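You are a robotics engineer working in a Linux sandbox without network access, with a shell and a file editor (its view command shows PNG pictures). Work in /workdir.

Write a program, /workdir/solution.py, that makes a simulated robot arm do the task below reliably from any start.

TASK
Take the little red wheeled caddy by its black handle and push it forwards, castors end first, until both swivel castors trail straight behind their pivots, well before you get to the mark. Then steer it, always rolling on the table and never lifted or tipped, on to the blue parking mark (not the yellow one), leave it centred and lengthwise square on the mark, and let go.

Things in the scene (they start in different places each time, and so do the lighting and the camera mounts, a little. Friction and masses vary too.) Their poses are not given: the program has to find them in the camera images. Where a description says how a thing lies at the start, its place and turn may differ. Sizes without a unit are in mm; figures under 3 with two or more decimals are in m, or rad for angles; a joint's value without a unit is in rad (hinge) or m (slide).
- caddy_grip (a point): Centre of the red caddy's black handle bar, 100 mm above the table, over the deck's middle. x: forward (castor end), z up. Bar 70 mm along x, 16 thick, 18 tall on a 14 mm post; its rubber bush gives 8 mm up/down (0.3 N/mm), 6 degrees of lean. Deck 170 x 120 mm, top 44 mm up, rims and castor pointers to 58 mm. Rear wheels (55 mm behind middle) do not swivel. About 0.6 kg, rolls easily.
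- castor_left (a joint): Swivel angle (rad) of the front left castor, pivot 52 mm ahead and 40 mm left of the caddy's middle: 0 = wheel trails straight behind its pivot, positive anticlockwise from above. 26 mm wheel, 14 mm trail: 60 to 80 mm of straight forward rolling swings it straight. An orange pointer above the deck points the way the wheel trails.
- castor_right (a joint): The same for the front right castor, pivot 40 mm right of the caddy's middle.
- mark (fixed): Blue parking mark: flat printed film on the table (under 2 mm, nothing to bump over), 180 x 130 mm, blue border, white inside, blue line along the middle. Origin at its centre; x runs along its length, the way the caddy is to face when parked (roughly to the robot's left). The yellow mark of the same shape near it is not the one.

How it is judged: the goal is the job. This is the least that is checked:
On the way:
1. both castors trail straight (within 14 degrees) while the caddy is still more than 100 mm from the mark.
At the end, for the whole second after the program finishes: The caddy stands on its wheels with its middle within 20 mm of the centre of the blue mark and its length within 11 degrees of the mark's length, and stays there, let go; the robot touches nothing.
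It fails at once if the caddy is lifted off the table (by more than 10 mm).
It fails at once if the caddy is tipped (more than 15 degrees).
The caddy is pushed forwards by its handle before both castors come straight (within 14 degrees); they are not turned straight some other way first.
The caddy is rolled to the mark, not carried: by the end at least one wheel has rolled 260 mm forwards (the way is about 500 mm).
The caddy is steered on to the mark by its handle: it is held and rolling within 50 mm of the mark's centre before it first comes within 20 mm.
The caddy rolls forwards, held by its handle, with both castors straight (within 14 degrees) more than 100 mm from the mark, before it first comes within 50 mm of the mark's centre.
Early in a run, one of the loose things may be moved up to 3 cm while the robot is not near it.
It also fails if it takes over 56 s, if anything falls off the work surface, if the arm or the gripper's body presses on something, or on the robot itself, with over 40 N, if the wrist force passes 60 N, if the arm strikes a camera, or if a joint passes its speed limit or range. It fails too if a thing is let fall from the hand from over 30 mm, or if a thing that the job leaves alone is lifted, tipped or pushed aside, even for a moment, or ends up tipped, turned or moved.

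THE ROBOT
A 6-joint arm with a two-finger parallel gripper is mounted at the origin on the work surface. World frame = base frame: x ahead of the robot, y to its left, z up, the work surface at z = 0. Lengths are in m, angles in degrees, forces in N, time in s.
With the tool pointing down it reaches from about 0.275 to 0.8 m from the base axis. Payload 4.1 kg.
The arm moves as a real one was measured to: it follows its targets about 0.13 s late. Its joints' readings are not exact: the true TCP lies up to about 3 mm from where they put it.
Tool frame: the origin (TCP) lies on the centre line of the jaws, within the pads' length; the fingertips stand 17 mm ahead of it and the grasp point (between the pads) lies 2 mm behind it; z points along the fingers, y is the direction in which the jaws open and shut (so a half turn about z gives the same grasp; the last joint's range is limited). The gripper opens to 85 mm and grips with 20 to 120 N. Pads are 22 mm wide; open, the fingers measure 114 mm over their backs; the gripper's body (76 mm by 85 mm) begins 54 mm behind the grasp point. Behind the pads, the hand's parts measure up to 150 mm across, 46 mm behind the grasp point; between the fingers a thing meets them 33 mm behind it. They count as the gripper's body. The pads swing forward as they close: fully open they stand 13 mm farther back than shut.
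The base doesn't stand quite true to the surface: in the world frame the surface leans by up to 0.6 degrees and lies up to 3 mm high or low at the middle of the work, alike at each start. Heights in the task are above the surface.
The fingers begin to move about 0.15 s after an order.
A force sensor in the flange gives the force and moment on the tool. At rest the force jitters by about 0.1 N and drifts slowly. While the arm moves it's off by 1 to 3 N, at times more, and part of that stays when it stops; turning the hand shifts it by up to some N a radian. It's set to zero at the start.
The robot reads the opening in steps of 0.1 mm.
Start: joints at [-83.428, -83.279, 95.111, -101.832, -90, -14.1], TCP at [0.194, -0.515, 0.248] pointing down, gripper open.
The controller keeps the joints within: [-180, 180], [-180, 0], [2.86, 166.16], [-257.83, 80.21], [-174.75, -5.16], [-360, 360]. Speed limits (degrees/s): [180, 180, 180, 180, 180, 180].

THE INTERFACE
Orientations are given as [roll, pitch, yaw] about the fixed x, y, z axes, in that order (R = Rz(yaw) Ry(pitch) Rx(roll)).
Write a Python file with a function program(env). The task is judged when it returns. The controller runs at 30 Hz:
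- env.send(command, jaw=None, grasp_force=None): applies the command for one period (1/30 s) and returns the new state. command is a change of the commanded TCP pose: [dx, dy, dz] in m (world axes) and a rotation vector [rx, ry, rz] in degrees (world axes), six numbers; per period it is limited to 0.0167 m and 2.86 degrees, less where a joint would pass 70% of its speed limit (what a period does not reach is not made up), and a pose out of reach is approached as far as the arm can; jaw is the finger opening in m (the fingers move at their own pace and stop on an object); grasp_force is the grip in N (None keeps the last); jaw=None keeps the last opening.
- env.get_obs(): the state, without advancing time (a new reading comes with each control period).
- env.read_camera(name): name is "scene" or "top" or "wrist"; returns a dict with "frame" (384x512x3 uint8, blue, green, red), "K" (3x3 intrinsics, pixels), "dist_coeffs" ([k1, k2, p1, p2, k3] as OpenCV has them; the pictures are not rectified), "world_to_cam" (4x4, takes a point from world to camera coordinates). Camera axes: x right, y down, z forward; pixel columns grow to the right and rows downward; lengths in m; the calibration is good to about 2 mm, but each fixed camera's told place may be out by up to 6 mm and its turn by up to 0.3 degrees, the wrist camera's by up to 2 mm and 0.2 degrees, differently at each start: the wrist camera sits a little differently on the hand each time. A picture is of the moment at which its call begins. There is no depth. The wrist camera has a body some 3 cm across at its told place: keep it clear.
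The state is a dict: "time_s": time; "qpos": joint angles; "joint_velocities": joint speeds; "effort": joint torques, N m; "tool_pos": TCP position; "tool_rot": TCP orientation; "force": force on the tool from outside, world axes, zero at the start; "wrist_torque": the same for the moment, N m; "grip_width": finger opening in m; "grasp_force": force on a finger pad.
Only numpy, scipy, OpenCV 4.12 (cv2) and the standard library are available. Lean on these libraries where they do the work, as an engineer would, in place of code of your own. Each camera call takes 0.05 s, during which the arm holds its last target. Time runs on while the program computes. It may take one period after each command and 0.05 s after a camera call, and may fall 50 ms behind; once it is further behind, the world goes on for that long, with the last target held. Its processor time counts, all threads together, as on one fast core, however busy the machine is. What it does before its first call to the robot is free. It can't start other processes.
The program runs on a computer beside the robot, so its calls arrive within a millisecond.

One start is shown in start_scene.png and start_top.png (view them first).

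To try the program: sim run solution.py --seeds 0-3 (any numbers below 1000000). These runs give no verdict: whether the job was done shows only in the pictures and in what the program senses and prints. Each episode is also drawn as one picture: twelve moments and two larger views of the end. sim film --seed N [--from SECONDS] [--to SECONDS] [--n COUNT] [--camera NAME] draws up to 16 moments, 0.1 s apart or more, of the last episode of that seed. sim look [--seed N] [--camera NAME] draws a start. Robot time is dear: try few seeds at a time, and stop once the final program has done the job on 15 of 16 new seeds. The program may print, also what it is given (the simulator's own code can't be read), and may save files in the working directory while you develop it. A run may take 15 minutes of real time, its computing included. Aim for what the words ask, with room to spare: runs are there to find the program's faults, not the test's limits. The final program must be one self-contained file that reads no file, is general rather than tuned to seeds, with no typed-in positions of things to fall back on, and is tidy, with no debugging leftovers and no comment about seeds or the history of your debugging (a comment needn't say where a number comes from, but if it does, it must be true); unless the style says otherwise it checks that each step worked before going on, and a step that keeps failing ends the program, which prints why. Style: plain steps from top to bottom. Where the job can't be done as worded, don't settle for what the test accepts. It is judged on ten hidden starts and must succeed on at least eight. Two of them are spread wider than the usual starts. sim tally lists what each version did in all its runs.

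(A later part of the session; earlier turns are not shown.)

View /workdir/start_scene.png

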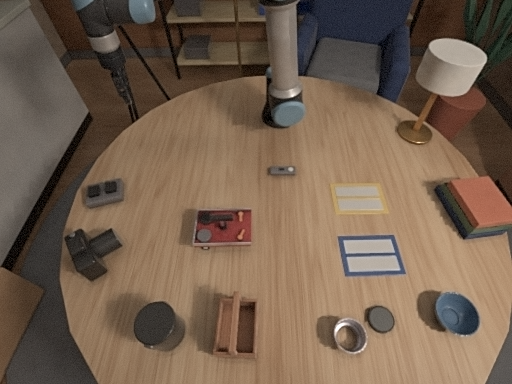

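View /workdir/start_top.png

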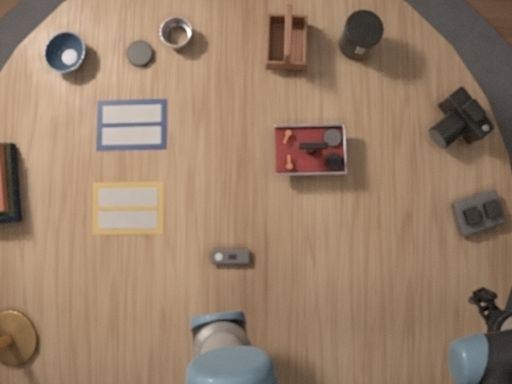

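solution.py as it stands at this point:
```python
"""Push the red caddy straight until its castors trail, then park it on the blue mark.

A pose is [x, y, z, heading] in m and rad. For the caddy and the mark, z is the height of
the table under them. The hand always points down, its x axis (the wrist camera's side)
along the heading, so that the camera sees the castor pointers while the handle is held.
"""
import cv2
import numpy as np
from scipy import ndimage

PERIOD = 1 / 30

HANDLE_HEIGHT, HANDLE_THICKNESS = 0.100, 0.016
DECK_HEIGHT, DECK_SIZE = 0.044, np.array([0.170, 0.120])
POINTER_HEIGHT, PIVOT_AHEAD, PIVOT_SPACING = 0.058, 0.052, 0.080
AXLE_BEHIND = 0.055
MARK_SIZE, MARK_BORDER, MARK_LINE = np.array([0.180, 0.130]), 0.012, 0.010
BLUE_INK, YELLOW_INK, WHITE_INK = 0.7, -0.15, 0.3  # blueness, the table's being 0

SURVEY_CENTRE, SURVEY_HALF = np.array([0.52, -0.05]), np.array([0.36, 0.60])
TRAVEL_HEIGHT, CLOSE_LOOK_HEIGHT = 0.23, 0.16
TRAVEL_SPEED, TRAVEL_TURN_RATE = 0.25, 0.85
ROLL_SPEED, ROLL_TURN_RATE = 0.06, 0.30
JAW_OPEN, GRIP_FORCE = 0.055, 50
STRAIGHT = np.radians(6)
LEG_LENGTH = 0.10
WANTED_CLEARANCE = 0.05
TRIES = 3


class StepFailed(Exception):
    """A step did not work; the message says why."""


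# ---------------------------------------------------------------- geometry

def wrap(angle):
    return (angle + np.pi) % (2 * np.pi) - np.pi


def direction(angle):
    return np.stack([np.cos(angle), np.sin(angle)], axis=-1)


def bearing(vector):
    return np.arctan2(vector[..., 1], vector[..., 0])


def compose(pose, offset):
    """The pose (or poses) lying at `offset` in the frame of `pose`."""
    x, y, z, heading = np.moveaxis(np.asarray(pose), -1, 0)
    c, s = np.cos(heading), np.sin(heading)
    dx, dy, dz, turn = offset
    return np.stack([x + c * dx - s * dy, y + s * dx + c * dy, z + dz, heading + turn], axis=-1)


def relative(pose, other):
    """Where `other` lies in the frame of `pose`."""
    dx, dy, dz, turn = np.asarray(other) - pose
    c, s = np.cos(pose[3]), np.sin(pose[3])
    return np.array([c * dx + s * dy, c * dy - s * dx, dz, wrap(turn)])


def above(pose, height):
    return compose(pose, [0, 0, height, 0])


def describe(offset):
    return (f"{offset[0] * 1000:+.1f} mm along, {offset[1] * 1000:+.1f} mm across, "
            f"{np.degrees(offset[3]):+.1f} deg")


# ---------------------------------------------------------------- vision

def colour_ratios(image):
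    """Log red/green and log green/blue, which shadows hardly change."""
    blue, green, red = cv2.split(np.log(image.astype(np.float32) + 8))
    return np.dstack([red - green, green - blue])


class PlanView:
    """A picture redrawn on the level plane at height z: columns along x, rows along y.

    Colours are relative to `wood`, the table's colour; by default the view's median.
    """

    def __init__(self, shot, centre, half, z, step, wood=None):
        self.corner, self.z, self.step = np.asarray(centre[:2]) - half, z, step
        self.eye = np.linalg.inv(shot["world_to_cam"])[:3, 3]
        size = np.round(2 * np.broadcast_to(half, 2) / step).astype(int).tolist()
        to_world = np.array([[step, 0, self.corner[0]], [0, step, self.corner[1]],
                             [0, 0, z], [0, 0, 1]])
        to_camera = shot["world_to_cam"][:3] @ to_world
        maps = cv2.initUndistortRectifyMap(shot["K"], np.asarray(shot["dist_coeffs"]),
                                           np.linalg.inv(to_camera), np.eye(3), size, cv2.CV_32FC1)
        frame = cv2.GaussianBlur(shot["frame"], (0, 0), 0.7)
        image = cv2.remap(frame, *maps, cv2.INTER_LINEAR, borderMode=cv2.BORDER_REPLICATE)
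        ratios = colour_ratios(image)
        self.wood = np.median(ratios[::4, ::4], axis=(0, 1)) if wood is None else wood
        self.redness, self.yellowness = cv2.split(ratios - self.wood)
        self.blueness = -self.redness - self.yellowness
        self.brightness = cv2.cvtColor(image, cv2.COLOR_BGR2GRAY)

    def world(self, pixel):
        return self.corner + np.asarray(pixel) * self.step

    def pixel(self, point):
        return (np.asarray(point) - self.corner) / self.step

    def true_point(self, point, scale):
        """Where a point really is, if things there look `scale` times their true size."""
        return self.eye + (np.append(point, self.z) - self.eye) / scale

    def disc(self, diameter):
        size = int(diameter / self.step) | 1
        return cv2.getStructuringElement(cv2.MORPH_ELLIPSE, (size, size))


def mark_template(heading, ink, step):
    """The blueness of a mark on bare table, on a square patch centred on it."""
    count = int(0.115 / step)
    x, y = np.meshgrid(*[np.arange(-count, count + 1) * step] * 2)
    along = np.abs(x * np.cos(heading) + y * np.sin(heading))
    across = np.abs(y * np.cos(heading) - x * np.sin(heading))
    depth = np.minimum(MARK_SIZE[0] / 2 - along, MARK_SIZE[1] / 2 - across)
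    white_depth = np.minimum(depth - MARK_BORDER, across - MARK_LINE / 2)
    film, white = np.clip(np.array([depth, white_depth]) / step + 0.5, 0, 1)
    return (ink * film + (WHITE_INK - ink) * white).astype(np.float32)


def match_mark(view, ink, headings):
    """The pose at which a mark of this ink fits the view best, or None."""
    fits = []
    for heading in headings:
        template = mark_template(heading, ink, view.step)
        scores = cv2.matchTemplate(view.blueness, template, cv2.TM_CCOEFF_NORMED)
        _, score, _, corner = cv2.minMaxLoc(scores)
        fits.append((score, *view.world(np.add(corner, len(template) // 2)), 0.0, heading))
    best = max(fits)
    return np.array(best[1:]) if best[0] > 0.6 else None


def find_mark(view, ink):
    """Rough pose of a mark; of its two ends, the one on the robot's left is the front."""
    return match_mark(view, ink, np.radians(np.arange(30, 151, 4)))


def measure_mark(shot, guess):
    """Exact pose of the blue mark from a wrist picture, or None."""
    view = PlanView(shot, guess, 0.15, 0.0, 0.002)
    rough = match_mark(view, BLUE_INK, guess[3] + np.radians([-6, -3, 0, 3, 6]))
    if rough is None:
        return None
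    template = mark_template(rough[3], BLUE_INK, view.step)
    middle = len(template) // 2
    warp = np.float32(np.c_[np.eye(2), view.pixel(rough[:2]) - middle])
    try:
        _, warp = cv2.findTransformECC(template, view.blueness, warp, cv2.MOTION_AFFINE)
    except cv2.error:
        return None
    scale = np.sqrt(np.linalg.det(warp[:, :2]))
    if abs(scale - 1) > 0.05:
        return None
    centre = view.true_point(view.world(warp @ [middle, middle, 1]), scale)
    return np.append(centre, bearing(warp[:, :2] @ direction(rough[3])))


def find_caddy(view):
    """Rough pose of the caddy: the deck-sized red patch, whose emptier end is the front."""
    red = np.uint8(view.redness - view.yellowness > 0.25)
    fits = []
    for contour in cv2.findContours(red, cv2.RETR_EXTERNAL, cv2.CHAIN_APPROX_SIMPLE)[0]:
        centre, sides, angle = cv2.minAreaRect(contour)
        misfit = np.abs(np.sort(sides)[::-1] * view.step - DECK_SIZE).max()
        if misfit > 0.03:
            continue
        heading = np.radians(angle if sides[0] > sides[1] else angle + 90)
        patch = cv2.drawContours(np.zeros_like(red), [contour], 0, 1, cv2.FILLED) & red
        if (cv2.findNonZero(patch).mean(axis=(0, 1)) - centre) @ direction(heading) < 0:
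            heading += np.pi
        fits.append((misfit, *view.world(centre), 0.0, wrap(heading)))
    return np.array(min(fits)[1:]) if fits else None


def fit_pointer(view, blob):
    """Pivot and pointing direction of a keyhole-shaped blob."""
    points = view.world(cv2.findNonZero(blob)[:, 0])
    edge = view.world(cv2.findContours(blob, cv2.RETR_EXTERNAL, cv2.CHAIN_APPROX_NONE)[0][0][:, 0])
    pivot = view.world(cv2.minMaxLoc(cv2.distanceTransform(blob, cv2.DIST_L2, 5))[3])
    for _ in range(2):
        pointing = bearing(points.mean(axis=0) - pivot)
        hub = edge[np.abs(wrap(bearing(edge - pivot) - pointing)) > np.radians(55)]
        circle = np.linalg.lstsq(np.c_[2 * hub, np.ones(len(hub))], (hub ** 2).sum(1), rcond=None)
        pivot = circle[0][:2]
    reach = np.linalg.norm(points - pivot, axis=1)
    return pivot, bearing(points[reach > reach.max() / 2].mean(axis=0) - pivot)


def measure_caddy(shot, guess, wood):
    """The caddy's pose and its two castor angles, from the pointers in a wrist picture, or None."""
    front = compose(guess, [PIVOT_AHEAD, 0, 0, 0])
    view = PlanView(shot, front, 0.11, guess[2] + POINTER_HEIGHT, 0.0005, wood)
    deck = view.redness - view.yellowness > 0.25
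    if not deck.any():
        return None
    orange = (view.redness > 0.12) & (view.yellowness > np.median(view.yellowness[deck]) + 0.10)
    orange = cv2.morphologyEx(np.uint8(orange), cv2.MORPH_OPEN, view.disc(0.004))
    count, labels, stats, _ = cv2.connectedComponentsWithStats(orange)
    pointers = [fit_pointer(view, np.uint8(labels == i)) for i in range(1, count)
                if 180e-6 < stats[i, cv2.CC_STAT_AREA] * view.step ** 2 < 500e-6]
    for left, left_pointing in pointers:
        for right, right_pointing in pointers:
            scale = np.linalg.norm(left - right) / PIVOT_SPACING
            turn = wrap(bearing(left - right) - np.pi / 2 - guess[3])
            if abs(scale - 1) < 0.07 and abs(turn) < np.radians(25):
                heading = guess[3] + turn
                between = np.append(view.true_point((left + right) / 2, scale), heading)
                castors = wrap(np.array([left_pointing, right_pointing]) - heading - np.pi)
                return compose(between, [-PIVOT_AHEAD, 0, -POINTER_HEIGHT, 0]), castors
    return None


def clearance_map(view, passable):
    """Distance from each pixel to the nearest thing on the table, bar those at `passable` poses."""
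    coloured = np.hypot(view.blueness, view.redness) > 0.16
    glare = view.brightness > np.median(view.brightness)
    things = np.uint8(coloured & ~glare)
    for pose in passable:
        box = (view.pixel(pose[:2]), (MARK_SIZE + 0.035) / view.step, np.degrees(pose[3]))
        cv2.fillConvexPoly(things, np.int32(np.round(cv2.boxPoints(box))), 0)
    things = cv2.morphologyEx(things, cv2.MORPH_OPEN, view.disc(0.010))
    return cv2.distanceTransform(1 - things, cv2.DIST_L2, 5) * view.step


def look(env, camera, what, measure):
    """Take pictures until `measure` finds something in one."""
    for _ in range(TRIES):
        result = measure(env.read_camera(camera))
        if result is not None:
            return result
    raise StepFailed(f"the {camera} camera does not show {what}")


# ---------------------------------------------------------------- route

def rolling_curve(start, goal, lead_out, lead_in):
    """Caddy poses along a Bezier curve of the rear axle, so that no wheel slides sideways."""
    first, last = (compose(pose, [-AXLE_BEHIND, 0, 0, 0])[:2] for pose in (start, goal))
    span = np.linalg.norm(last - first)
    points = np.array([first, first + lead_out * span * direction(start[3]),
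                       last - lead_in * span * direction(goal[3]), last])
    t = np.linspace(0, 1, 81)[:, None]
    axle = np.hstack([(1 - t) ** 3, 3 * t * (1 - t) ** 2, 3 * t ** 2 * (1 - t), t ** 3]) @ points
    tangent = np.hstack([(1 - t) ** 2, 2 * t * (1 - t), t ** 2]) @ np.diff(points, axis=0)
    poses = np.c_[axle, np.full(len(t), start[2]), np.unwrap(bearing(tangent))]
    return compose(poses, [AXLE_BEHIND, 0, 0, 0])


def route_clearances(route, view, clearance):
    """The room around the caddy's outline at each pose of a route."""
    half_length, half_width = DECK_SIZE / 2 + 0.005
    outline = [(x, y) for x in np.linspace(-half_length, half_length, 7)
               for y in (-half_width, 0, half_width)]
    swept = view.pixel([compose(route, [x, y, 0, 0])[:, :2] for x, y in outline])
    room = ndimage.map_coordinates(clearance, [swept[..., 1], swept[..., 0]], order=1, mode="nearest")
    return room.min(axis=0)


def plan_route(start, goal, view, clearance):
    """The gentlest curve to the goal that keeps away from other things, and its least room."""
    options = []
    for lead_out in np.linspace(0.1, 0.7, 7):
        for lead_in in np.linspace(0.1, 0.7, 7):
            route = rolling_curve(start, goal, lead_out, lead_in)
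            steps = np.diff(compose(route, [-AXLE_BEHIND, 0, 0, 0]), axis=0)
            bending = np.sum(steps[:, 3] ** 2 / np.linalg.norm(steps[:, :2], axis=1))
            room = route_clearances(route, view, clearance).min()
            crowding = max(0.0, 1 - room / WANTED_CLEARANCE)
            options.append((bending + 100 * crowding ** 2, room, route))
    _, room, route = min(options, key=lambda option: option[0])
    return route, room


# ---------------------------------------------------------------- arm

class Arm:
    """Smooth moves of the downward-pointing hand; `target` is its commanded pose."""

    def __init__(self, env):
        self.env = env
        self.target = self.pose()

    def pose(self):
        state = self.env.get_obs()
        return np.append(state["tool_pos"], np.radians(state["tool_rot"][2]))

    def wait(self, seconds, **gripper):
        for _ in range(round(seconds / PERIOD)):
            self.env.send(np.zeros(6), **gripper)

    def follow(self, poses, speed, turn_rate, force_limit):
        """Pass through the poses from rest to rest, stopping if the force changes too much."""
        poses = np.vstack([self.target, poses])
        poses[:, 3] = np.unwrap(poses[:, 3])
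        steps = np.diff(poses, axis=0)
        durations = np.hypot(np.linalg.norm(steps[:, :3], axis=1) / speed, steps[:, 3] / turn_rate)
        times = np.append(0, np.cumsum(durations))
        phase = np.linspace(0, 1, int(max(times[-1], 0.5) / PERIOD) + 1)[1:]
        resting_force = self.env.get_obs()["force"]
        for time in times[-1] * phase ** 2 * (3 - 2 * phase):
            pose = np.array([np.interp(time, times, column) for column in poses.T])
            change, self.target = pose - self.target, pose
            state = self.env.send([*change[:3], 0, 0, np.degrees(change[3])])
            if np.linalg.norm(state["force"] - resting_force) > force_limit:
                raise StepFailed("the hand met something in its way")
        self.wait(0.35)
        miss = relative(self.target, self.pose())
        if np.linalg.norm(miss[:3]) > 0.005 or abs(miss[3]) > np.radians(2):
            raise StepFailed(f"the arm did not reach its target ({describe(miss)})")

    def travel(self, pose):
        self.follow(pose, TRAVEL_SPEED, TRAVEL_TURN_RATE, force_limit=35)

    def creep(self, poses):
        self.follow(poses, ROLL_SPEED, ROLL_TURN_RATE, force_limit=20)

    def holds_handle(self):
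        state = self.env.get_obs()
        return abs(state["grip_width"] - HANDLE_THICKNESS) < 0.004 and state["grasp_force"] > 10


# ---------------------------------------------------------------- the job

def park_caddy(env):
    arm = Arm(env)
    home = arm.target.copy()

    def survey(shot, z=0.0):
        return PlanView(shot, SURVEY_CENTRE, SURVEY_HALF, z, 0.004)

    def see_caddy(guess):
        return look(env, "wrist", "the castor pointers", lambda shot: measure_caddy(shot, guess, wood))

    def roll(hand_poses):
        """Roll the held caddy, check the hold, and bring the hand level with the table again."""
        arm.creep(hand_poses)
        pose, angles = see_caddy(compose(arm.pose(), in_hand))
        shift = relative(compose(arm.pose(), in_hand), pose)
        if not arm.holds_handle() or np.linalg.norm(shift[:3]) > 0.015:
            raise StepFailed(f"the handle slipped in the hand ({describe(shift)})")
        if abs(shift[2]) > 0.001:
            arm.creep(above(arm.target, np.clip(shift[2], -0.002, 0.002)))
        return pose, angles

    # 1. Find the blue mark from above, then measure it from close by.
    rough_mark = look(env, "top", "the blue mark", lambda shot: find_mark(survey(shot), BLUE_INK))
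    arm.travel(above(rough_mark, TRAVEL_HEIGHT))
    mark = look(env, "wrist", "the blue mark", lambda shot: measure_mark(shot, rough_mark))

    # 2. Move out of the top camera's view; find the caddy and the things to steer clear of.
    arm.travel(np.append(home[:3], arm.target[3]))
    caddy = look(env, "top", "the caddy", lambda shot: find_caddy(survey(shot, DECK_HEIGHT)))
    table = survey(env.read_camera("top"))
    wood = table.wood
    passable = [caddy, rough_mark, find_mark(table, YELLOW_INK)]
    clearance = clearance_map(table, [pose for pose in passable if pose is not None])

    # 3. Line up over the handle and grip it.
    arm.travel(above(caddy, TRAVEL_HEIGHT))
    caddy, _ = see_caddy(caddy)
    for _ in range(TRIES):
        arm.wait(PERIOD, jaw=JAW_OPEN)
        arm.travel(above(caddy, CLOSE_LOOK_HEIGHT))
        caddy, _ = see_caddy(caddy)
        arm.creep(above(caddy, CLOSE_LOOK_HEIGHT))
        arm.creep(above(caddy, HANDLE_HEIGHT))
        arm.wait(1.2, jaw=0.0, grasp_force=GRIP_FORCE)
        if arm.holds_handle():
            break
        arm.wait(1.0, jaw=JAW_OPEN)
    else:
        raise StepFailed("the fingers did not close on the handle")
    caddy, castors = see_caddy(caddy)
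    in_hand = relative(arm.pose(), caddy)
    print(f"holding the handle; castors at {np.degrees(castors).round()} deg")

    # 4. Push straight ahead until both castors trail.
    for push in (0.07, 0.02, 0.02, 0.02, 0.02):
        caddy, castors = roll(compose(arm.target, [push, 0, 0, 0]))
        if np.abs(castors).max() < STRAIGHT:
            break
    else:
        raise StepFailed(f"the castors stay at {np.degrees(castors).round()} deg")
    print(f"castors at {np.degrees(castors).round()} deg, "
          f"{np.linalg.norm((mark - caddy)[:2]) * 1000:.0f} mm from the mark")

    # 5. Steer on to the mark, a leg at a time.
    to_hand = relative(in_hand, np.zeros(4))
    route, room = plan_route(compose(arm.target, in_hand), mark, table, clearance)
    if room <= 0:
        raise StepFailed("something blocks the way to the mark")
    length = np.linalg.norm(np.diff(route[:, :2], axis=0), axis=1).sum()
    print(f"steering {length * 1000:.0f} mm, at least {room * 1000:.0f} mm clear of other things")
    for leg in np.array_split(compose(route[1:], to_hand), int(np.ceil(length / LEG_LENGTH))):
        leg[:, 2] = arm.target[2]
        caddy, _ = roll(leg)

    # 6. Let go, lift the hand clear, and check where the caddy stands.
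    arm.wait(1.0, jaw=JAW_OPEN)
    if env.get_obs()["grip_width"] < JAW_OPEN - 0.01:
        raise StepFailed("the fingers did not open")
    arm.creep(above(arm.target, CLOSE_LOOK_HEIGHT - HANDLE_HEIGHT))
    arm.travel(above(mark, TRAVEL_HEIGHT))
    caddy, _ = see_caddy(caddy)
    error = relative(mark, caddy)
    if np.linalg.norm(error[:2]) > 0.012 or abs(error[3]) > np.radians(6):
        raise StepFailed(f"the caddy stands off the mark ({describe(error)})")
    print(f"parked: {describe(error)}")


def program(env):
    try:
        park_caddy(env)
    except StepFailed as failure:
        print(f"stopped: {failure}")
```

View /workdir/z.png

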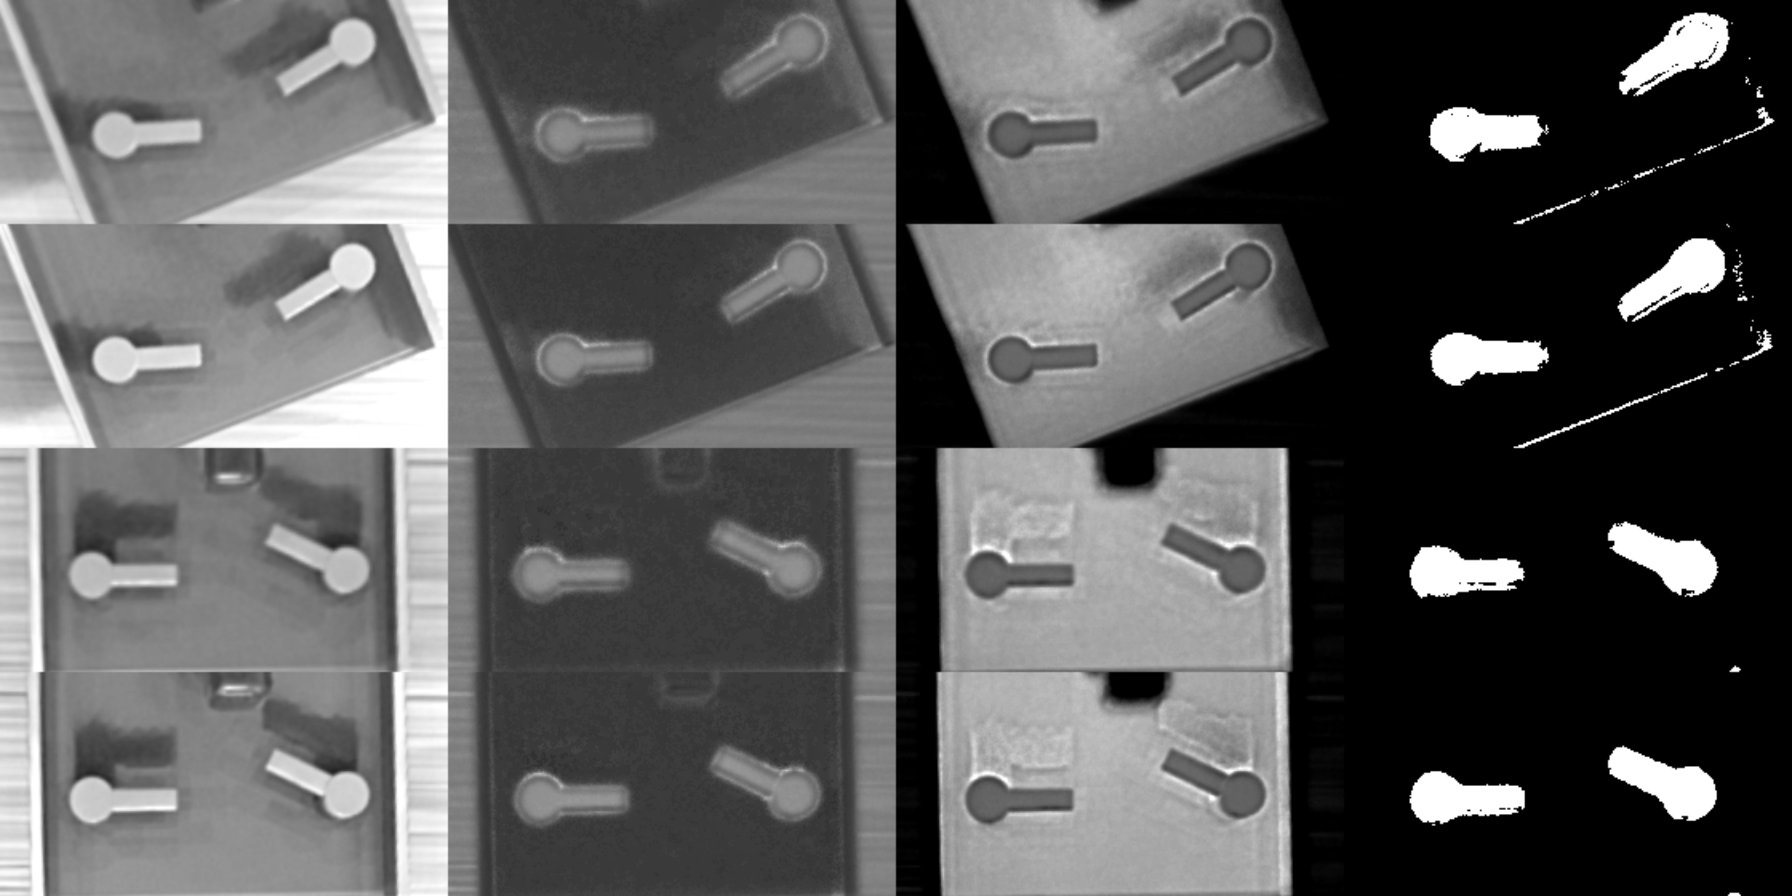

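```bash
cd /workdir; python3 - <<'E'
s=open('solution.py').read()
s=s.replace('''def fit_pointer(view, blob):
    """Pivot and pointing direction of a keyhole-shaped blob."""
    points = view.world(cv2.findNonZero(blob)[:, 0])
    edge = view.world(cv2.findContours(blob, cv2.RETR_EXTERNAL, cv2.CHAIN_APPROX_NONE)[0][0][:, 0])
''','''def fit_pointer(view, patch):
    """Pivot and direction of the keyhole-shaped pointer at an orange patch.

    Its outline is taken from the brightness, which is sharper than the colour.
    """
    near = cv2.dilate(patch, view.disc(0.005))
    level = (np.median(view.brightness[patch > 0]) + np.median(view.brightness[near > patch])) / 2
    contours, _ = cv2.findContours(near & (view.brightness >= level), cv2.RETR_EXTERNAL,
                                   cv2.CHAIN_APPROX_NONE)
    outline = max(contours, key=cv2.contourArea)
    blob = cv2.drawContours(np.zeros_like(patch), [outline], 0, 1, cv2.FILLED)
    points, edge = view.world(cv2.findNonZero(blob)[:, 0]), view.world(outline[:, 0])
''')
s=s.replace('''    orange = cv2.morphologyEx(np.uint8(orange), cv2.MORPH_OPEN, view.disc(0.004))
''','''    orange = cv2.morphologyEx(np.uint8(orange), cv2.MORPH_CLOSE, view.disc(0.002))
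    orange = cv2.morphologyEx(orange, cv2.MORPH_OPEN, view.disc(0.004))
''')
s=s.replace("180e-6 < stats[i, cv2.CC_STAT_AREA] * view.step ** 2 < 500e-6","180e-6 < stats[i, cv2.CC_STAT_AREA] * view.step ** 2 < 650e-6")
a=s.index("    coloured = np.hypot");b=s.index("    things = cv2.morphologyEx(things")
s=s[:a]+'''    tint = np.uint8(np.clip(128 + 200 * view.blueness, 0, 255))
    known = np.zeros_like(tint)
    for pose in passable:
        box = (view.pixel(pose[:2]), (MARK_SIZE + 0.035) / view.step, np.degrees(pose[3]))
        cv2.fillConvexPoly(known, np.int32(np.round(cv2.boxPoints(box))), 1)
    tint[known > 0] = 128
    surroundings = cv2.medianBlur(tint, int(0.25 / view.step) | 1)
    things = np.uint8((cv2.absdiff(tint, surroundings) > 200 * 0.13) & (known == 0))
'''+s[b:]
open('solution.py','w').write(s)
E
sed -i '/w=PlanView/d' an.py; python3 an.py
```

View /workdir/m.png

```text
[0.62   0.226  0.     1.7802] [0.436 0.274 0.    1.501] [0.1985 0.2357] 0.22334947299999985
[ 0.6223  0.2178 -0.0015  1.7589]
[ 0.5413 -0.3237  0.      1.1903] [ 0.5643 -0.3341  0.      1.1903]
(array([ 0.5677, -0.3421, -0.0024,  1.1958]), array([ 1.8884, -1.7571])) 0.057205957000000085
(array([ 0.5678, -0.342 , -0.0025,  1.1961]), array([ 1.8934, -1.7534])) 0.050844584000000026
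[0.62   0.218  0.     1.6406] [0.432  0.198  0.     1.4312] [0.1892 0.2215] 0.20651119299999987
[ 0.6164  0.2201 -0.0006  1.6117]
[ 0.5336 -0.3983  0.      1.5363] [ 0.556  -0.406   0.      1.5708]
(array([ 0.5532, -0.4024, -0.0022,  1.549 ]), array([ 1.5858, -1.1028])) 0.05382425400000024
(array([ 0.5533, -0.4023, -0.0025,  1.5488]), array([ 1.5945, -1.1066])) 0.04496708000000016
pics/look_1.png [0.588  0.246  0.     1.7802] [0.404  0.286  0.     1.5708] [ 0.5366 -0.3082  0.      1.249 ] 0.098 0.097 0.13
pics/look_2.png [0.416  0.238  0.     1.4312] [0.616  0.278  0.     1.3614] [ 0.4786 -0.3608  0.      1.5308] 0.053 0.041 0.14
pics/look_3.png [0.62   0.218  0.     1.6406] [0.432  0.198  0.     1.4312] [ 0.5343 -0.3987  0.      1.5351] 0.085 0.085 0.15
pics/look_4.png [0.428  0.23   0.     1.4312] [0.604  0.218  0.     1.4312] [ 0.514  -0.162   0.      1.5708] 0.04 0.025 0.12
pics/look_5.png [0.596 0.246 0.    1.501] [0.428  0.282  0.     1.4312] [ 0.592  -0.3005  0.      1.6539] 0.1 0.1 0.14
pics/look_6.png [0.416 0.242 0.    1.501] [0.616 0.27  0.    1.501] [ 0.5546 -0.2905  0.      1.4219] 0.052 0.049 0.06
pics/look_8.png [0.608  0.262  0.     1.4312] [0.428  0.266  0.     1.7104] [ 0.4622 -0.3822  0.      1.4801] 0.092 0.092 0.06
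pics/look_9.png [0.424  0.31   0.     1.7104] [0.628 0.254 0.    1.501] [ 0.5569 -0.3291  0.      1.4464] 0.131 0.13 0.06
pics/look_10.png [0.596  0.29   0.     1.7104] [0.42   0.226  0.     1.7802] [ 0.5462 -0.1816  0.      1.344 ] 0.079 0.079 0.06
pics/look_11.png [0.464  0.23   0.     1.4312] [0.64   0.222  0.     1.7104] [ 0.6123 -0.2751  0.      1.3654] 0.046 0.018 0.06
pics/look_12.png [0.4    0.226  0.     1.4312] [0.584  0.27   0.     1.4312] [ 0.6027 -0.2212  0.      1.8438] 0.055 0.069 0.06
pics/look_13.png [0.604  0.234  0.     1.4312] [0.412  0.298  0.     1.4312] [ 0.5432 -0.2182  0.      1.6421] 0.101 0.101 0.06
pics/look_14.png [0.596 0.286 0.    1.501] [0.432  0.274  0.     1.4312] [ 0.5395 -0.3008  0.      1.6421] 0.09 0.09 0.06
pics/look_15.png [0.64   0.262  0.     1.7104] [0.456  0.246  0.     1.6406] [ 0.4705 -0.3344  0.      1.6108] 0.074 0.08 0.07
pics/look_16.png [0.44   0.258  0.     1.4312] [0.624 0.198 0.    1.501] [ 0.5329 -0.1667  0.      1.6705] 0.096 0.095 0.06
pics/look_17.png [0.588  0.19   0.     1.5708] [0.404  0.218  0.     1.7802] [ 0.4859 -0.1813  0.      1.5153] 0.071 0.069 0.06
pics/look_18.png [0.444 0.202 0.    1.501] [0.616  0.222  0.     1.6406] [ 0.4272 -0.2874  0.      1.3521] 0.053 0.053 0.07
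pics/look_19.png [0.648  0.234  0.     1.4312] [0.448  0.25   0.     1.5708] [ 0.6017 -0.2831  0.      2.0779] 0.097 0.1 0.07
```

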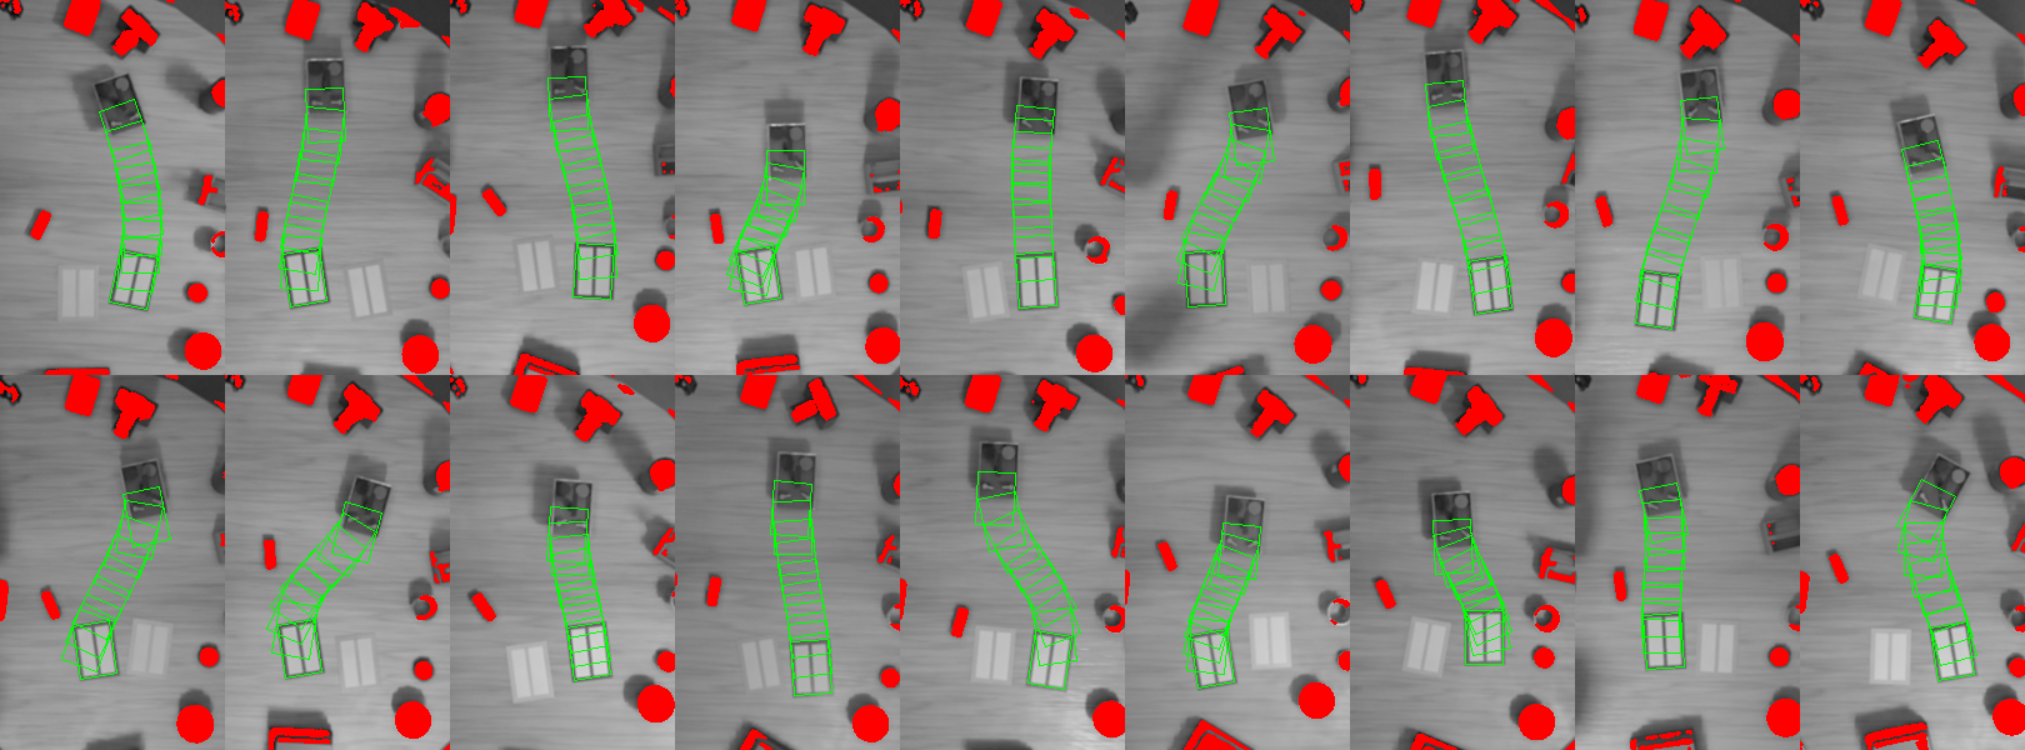

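```bash
cd /workdir; python3 - <<'E'
s=open('solution.py').read()
a=s.index("    tint = np.uint8");b=s.index("    things = cv2.morphologyEx(things")
s=s[:a]+'''    known = np.zeros_like(view.brightness)
    for pose in passable:
        box = (view.pixel(pose[:2]), (MARK_SIZE + 0.035) / view.step, np.degrees(pose[3]))
        cv2.fillConvexPoly(known, np.int32(np.round(cv2.boxPoints(box))), 1)
    things = np.zeros_like(known)
    for colour, grain in ((view.blueness, 0.13), (view.redness, 0.07)):
        tint = np.uint8(np.clip(128 + 200 * np.where(known, 0, colour), 0, 255))
        surroundings = cv2.medianBlur(tint, int(0.25 / view.step) | 1)
        things |= (cv2.absdiff(tint, surroundings) > 200 * grain) & (known == 0)
'''+s[b:]
open('solution.py','w').write(s)
E
python3 an.py | tail -18 | awk '{print $1,$(NF-2),$(NF-1)}'
cat > tail.py <<'E'

import pickle,time as _t
_program=program;_mc=measure_caddy
def program(env):
    global measure_caddy
    np.set_printoptions(precision=1,suppress=True,linewidth=200)
    shots=[];log=[]
    class E:
        def get_obs(s): return env.get_obs()
        def send(s,*a,**k):
            o=env.send(*a,**k);log.append(o);return o
        def read_camera(s,n):
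            c=env.read_camera(n);shots.append((n,c,env.get_obs()));return c
    def measure_caddy(shot,g,w):
        r=_mc(shot,g,w);o=env.get_obs()
        if r is None: print('none');return r
        h=np.append(o['tool_pos'],np.radians(o['tool_rot'][2]))
        print('%.1f'%o['time_s'],r[0]*[1e3,1e3,1e3,57.3],'inhand',relative(h,r[0])*[1e3,1e3,1e3,57.3],np.degrees(r[1]),'F',o['force'],round(o['grip_width']*1e3,1),round(o['grasp_force']))
        return r
    _program(E())
    for n in ('top','scene'): shots.append((n,env.read_camera(n),env.get_obs()))
    pickle.dump((shots,log),open('d/b_%d.pkl'%(_t.time()*1000),'wb'))
E
cat solution.py tail.py > dev.py; sim run dev.py --seeds 4
```

```text
pics/look_1.png 0.098 0.097
pics/look_2.png 0.053 0.041
pics/look_3.png 0.085 0.085
pics/look_4.png 0.04 0.025
pics/look_5.png 0.1 0.1
pics/look_6.png 0.052 0.049
pics/look_8.png 0.092 0.092
pics/look_9.png 0.131 0.13
pics/look_10.png 0.079 0.079
pics/look_11.png 0.046 0.018
pics/look_12.png 0.055 0.069
pics/look_13.png 0.101 0.101
pics/look_14.png 0.09 0.09
pics/look_15.png 0.074 0.08
pics/look_16.png 0.096 0.095
pics/look_17.png 0.071 0.069
pics/look_18.png 0.053 0.053
pics/look_19.png 0.097 0.1
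seed 4: ran (31.23 s, 0.05 s of it while the program computed)
  peaks (forces smoothed over 0.04 s; joint_speed as a share of its limit): {'wrist_N': 2.02, 'joint_speed': 0.34}
  printed:
    10.8 [ 556.4 -177.5   -3.2   88.3] inhand [  -4.1   -1.3 -233.2    1.2] [108.5 -42.2] F [ 5.3  2.9 -0.2] 85.4 0
    11.7 [ 556.3 -177.3   -3.    88.3] inhand [   0.1    0.1 -159.9   -0. ] [108.2 -42.5] F [ 6.   3.2 -0. ] 55.1 0
    15.1 [ 556.2 -177.2   -3.3   88.4] inhand [   0.1    0.2 -100.3    0.1] [108.4 -41.6] F [6.5 2.8 0.8] 15.1 53
    holding the handle; castors at [108. -42.] deg
    16.6 [ 558.4 -107.1   -2.9   88.6] inhand [   0.3    0.1 -100.     0.3] [ 2.8 -0.2] F [6.5 1.6 0.6] 15.1 53
    castors at [ 3. -0.] deg, 349 mm from the mark
    steering 367 mm, at least 38 mm clear of other things
    19.1 [522.9  -7.9  -2.9 108.6] inhand [  0.3  -0.2 -99.9   0.2] [16.2 12.7] F [5.7 2.9 0.4] 15.1 53
    21.2 [475.4  81.1  -2.6 116.9] inhand [  0.3  -0.1 -99.7   0.2] [5.7 4.8] F [5.2 3.9 0.6] 15.1 53
    23.1 [440.1 161.5  -2.2 113.3] inhand [  0.3  -0.2 -99.3   0.5] [-8.6 -9.7] F [6.5 2.8 0.5] 15.1 53
    26.6 [456.8 226.7  -2.3  81.1] inhand [   0.1    0.2 -100.3    0.2] [-41.8 -65.3] F [ 5.   2.1 -0.4] 15.1 53
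    29.8 [456.9 226.7  -2.2  81.2] inhand [   0.    -0.1 -228.3    0.2] [-41.5 -64.4] F [ 5.4  1.8 -0.7] 55.1 0
    parked: +0.0 mm along, -0.1 mm across, +0.2 deg
seed 4 drawn, picture: /workdir/pics/film_5_4.png
1 run
```

View /workdir/pics/film_5_4.png

```bash
cd /workdir; python3 -c "
import cv2,numpy as np,glob,pickle
S,_=pickle.load(open(sorted(glob.glob('d/b_*'))[-1],'rb'))
cv2.imwrite('m.png',np.vstack([np.hstack([S[i][1]['frame'] for i in r]) for r in ((6,7,11),(-3,-2,-1))]))"
```

View /workdir/m.png

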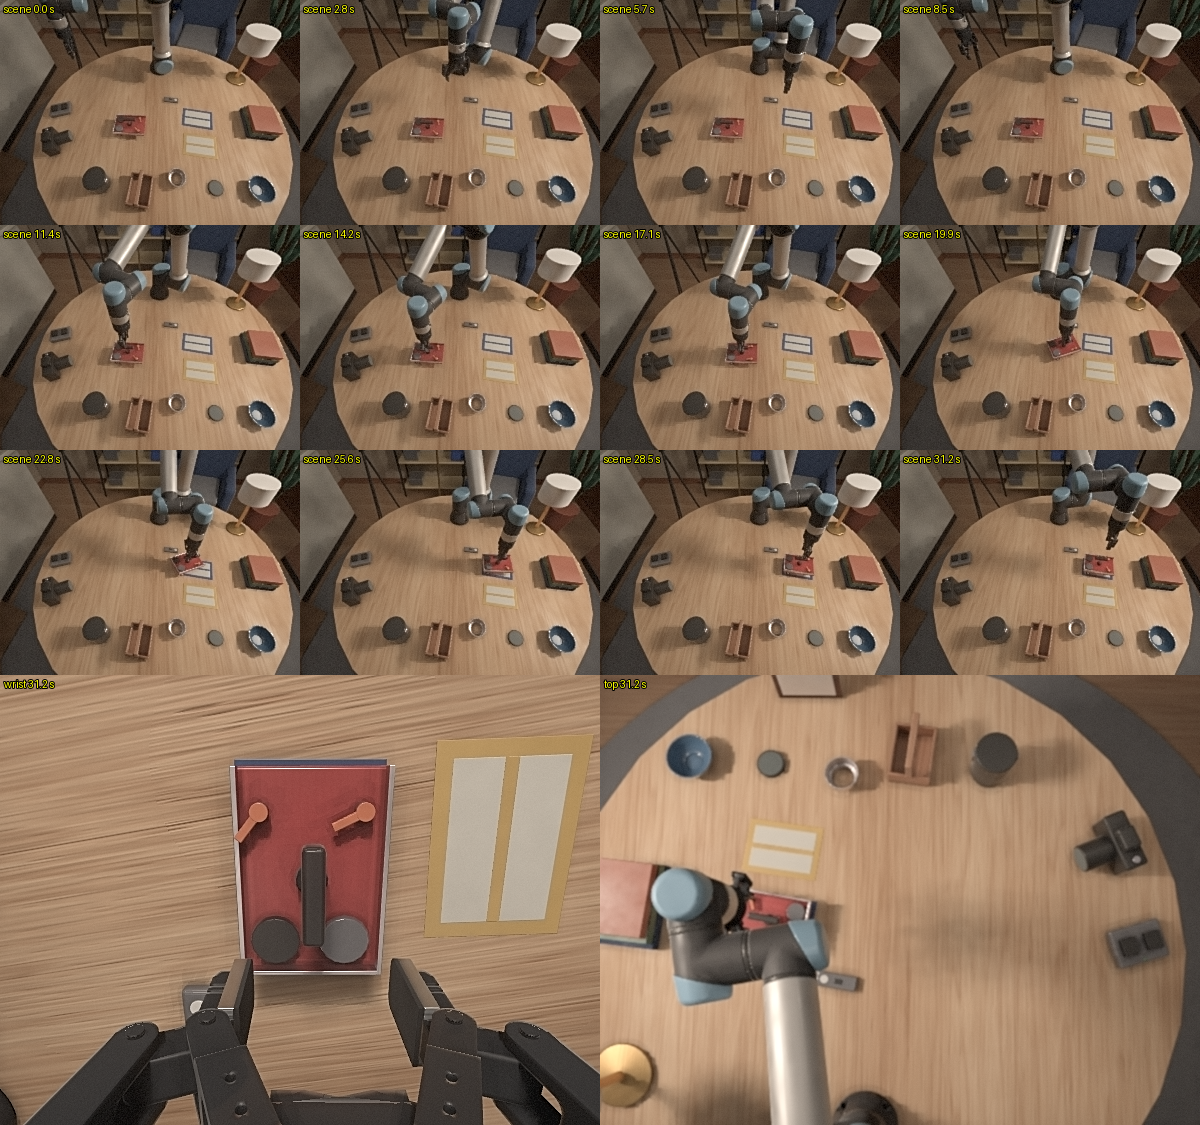

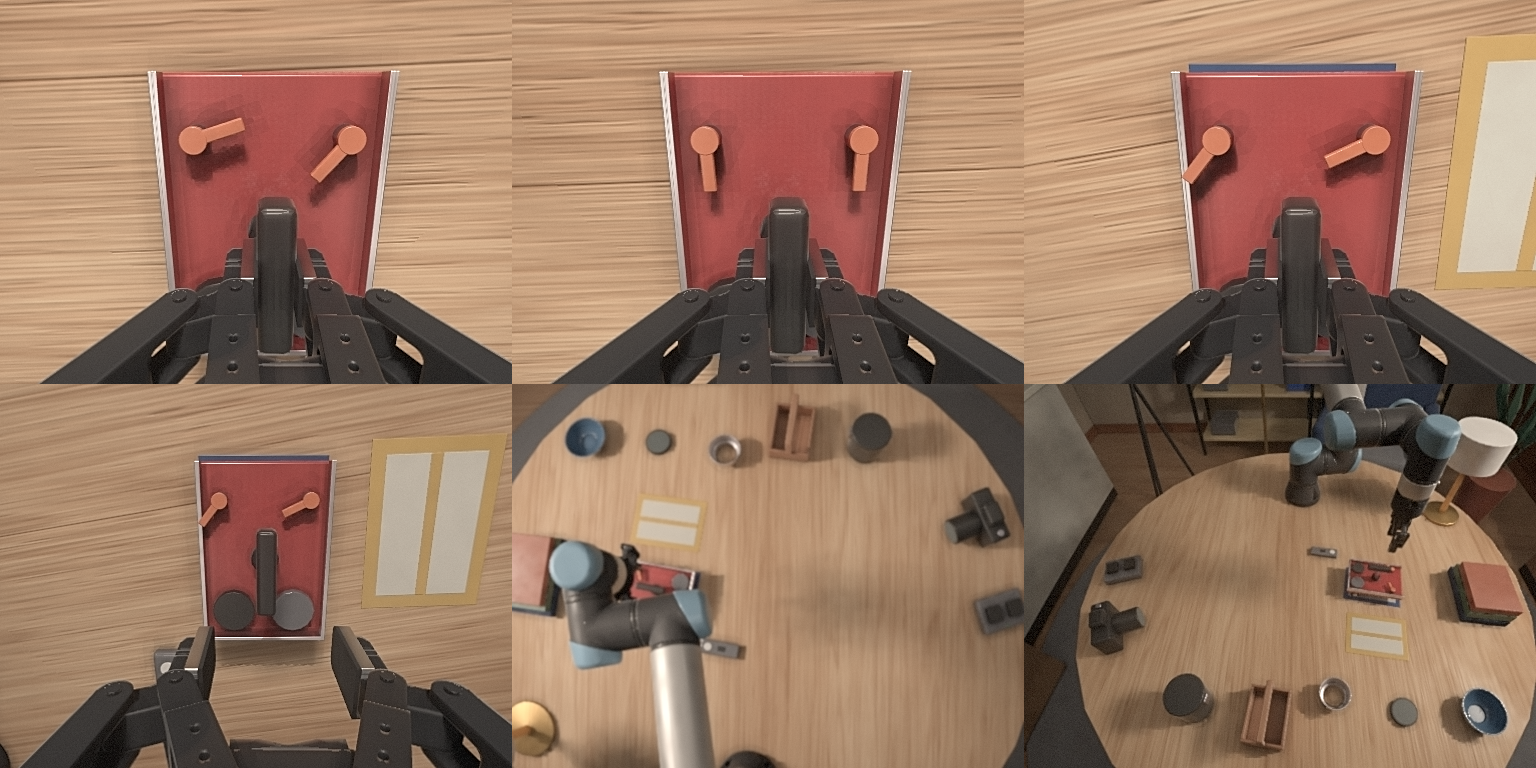

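```bash
cd /workdir; sed -i 's/for push in (0.07, 0.02/for push in (0.08, 0.02/' solution.py; cat solution.py tail.py > dev.py; for s in 10 11 13 18; do sim run dev.py --seeds $s; done
```

```text
seed 10: ran (34.12 s, 0.05 s of it while the program computed)
  peaks (forces smoothed over 0.04 s; joint_speed as a share of its limit): {'wrist_N': 1.84, 'joint_speed': 0.34}
  printed:
    10.4 [ 612.7 -325.6   -2.7   78.9] inhand [  -3.9    2.2 -232.7    0.7] [105.7 -55.7] F [ 2.3 -1.5 -0.5] 85.4 0
    11.4 [ 612.7 -325.5   -3.2   78.9] inhand [   0.    -0.  -160.5   -0. ] [105.3 -55.5] F [ 2.4 -1.3  0.2] 55.1 0
    14.8 [ 612.  -325.4   -3.3   79. ] inhand [   0.     0.8 -100.1    0.1] [104.9 -53.9] F [ 2.9 -1.7 -0.1] 15.1 52
    holding the handle; castors at [105. -54.] deg
    16.5 [ 627.5 -246.8   -2.5   79.1] inhand [  0.2   0.7 -99.4   0.2] [ 1.2 -0.3] F [ 3.5 -2.7 -0.3] 15.1 52
    castors at [ 1. -0.] deg, 477 mm from the mark
    steering 499 mm, at least 42 mm clear of other things
    19.1 [ 589.6 -170.6   -2.5  107.6] inhand [  0.2   0.5 -99.3   0.3] [18.9 13.3] F [ 3.  -1.9  0.5] 15.1 52
    21.4 [541.2 -67.2  -2.3 114.6] inhand [  0.2   0.5 -99.2   0.3] [4.2 3.7] F [ 3.7 -1.9  0.1] 15.1 52
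    23.9 [486.4  43.4  -2.1 116.3] inhand [  0.2   0.5 -99.    0.3] [0.9 0.9] F [ 4.  -0.7  0.4] 15.1 52
    26.8 [443.7 139.2  -1.5 113.7] inhand [  0.2   0.5 -99.5   0.3] [-3.9 -4.8] F [ 4.2 -0.9 -0.1] 15.1 52
    29.4 [455.6 198.5  -1.5  82.5] inhand [  0.1   0.8 -99.4   0.1] [-52.5 -83.9] F [ 1.6 -2.1  0.3] 15.1 52
    32.7 [455.7 198.5  -0.9  82.6] inhand [   0.1   -0.1 -227.6    0.1] [-53.1 -83.5] F [ 1.7 -1.6 -0.2] 55.1 0
    parked: +0.1 mm along, -0.1 mm across, +0.1 deg
seed 10 drawn, picture: /workdir/pics/film_6_10.png
1 run
seed 11: ran (32.92 s, 0.05 s of it while the program computed)
  peaks (forces smoothed over 0.04 s; joint_speed as a share of its limit): {'wrist_N': 1.68, 'joint_speed': 0.35}
  printed:
    10.8 [ 614.5 -206.2   -2.9  104.4] inhand [  -3.7   -7.2 -232.8    0.4] [  63.9 -114.8] F [0.6 1.7 0.1] 85.4 0
    11.7 [ 614.2 -206.2   -2.9  104.5] inhand [   0.1    0.2 -160.     0.1] [  64.1 -114.6] F [0.9 2.9 0.5] 55.1 0
    15.2 [ 614.2 -206.1   -2.3  104.3] inhand [  0.1  -0.1 -99.4  -0.2] [  63.3 -114.2] F [-0.   2.6  0.4] 15.1 53
    holding the handle; castors at [  63. -114.] deg
    16.9 [ 594.2 -128.4   -1.9  104.5] inhand [  0.4  -0.1 -99.1   0.1] [ 1.4 -0.6] F [0.6 2.1 0.8] 15.1 53
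    castors at [ 1. -1.] deg, 387 mm from the mark
    steering 419 mm, at least 63 mm clear of other things
    19.1 [542.8 -71.4  -2.5 126.2] inhand [  0.1  -0.4 -99.7   0.1] [22.  16.2] F [0.8 2.6 0.6] 15.1 53
    20.9 [485.6 -12.5  -2.4 132.1] inhand [  0.   -0.2 -99.6   0. ] [2.9 2.8] F [-0.1  2.   0.5] 15.1 53
    22.7 [435.3  55.8  -2.2 126.3] inhand [  0.1  -0.1 -99.3  -0.1] [-8.8 -9.9] F [0.7 2.1 0.4] 15.1 53
    24.9 [412.2 136.3  -1.7 108. ] inhand [  0.2  -0.1 -98.8  -0. ] [-20.  -27.2] F [-0.5  1.6  0.1] 15.1 53
    27.5 [433.2 223.5  -1.1  79.9] inhand [  0.2   0.1 -98.2  -0.1] [-22.  -32.4] F [1.3 2.  0.6] 15.1 53
    31.5 [433.8 223.3  -1.   80. ] inhand [   0.    -0.4 -227.4    0.2] [-21.9 -32. ] F [ 1.1  2.7 -0.2] 55.1 0
    parked: +0.0 mm along, -0.4 mm across, +0.2 deg
seed 11 drawn, picture: /workdir/pics/film_7_11.png
1 run
seed 13: ran (35.65 s)
  peaks (forces smoothed over 0.04 s; joint_speed as a share of its limit): {'wrist_N': 2.02, 'joint_speed': 0.29}
  printed:
    11.2 [ 538.9 -346.2   -1.1   91.7] inhand [  -6.2    7.1 -231.1    1.7] [ 78.4 -56.5] F [ 4.5 -0.9  0.5] 85.4 0
    12.1 [ 538.5 -346.2   -1.5   91.7] inhand [  -0.     0.3 -160.3    0. ] [ 78.3 -56.3] F [ 5.7 -1.1 -0.2] 55.1 0
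    15.6 [ 538.8 -346.3   -1.7   91.6] inhand [  -0.    -0.3 -100.2   -0.2] [ 77.9 -57.7] F [ 4.4 -1.5  1.1] 15.1 53
    holding the handle; castors at [ 78. -58.] deg
    17.3 [ 536.6 -266.2   -0.9   91.9] inhand [  0.1  -0.5 -99.5   0.1] [ 1.6 -0.2] F [ 5.7 -1.7  0.2] 15.1 53
    castors at [ 2. -0.] deg, 539 mm from the mark
    steering 539 mm, at least 104 mm clear of other things
    19.2 [ 546.5 -177.7   -0.4   84.9] inhand [  0.1  -0.3 -99.    0. ] [-4.8 -5.6] F [ 4.8 -2.4  0.2] 15.1 53
    22.0 [562.5 -83.6   0.1  81.1] inhand [  0.1  -0.4 -99.7   0.1] [-2.3 -2.8] F [ 4.4 -2.3  0.9] 15.1 53
    23.9 [580.    6.4   0.6  79.5] inhand [  0.1  -0.3 -99.2   0. ] [-0.4 -0.8] F [ 4.1 -2.9 -0.1] 15.1 53
    26.6 [597.3  96.4   1.1  79.5] inhand [  0.   -0.4 -99.7   0.1] [1.1 0.7] F [ 4.6 -2.4  0.1] 15.1 53
    28.4 [611.2 184.    1.6  81.3] inhand [  0.1  -0.5 -99.3   0.1] [3.3 2.7] F [ 4.6 -2.9  0.5] 15.1 53
    30.2 [617.8 266.3   1.9  85.2] inhand [  0.   -0.5 -98.9   0. ] [6.2 5.3] F [ 5.6 -2.8  0.6] 15.1 53
    34.2 [618.4 266.3   2.6  85.1] inhand [   0.    -0.9 -225.8    0.1] [5.7 4.6] F [ 4.9 -0.4 -0.5] 55.1 0
    parked: +0.0 mm along, -0.9 mm across, +0.1 deg
seed 13 drawn, picture: /workdir/pics/film_8_13.png
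1 run
seed 18: ran (33.0 s)
  peaks (forces smoothed over 0.04 s; joint_speed as a share of its limit): {'wrist_N': 1.81, 'joint_speed': 0.28}
  printed:
    11.4 [ 603.3 -258.5   -0.2  119.6] inhand [  -4.7    0.3 -230.2    0.6] [116.7 -44. ] F [ 3.6 -2.4  0.4] 85.4 0
    12.4 [ 603.2 -258.4   -0.2  119.7] inhand [   0.1    0.  -160.1    0.1] [116.6 -44.1] F [ 4.  -2.1 -0.1] 55.1 0
    15.8 [ 603.2 -258.2   -0.1  119.6] inhand [  0.2  -0.  -99.9  -0.1] [116.7 -44.5] F [ 3.7 -2.1  0.1] 15.1 53
    holding the handle; castors at [117. -45.] deg
    17.5 [ 563.7 -188.7   -0.5  119.6] inhand [   0.1   -0.1 -100.3   -0.1] [2.3 0. ] F [ 4.5 -2.   0.3] 15.1 53
    castors at [2. 0.] deg, 427 mm from the mark
    steering 434 mm, at least 102 mm clear of other things
    19.9 [555.  -95.2   0.1  97.1] inhand [  0.3  -0.  -99.7  -0.1] [-17.8 -24.2] F [ 3.2 -3.8 -0.1] 15.1 53
    22.0 [574.3  -9.8   0.5  80.2] inhand [  0.3  -0.1 -99.2  -0. ] [-12.7 -16. ] F [ 2.9 -3.7  0.7] 15.1 53
    23.9 [604.   72.    1.3  72.1] inhand [  0.3  -0.1 -98.5   0.1] [-5.2 -5.9] F [ 3.1 -4.   0.4] 15.1 53
    26.6 [631.8 152.6   1.8  71.8] inhand [  0.3  -0.1 -99.4   0.1] [3.2 3. ] F [ 3.6 -4.5  0.4] 15.1 53
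    28.4 [643.5 231.    2.   81. ] inhand [  0.3  -0.3 -99.2   0.1] [16.5 13.4] F [ 3.7 -4.3  0.5] 15.1 53
    31.6 [643.7 230.9   2.4  80.9] inhand [  -0.    -0.6 -227.9    0.1] [16.3 13.1] F [ 2.9 -3.5 -0.7] 55.1 0
    parked: -0.0 mm along, -0.6 mm across, +0.1 deg
seed 18 drawn, picture: /workdir/pics/film_9_18.png
1 run
```

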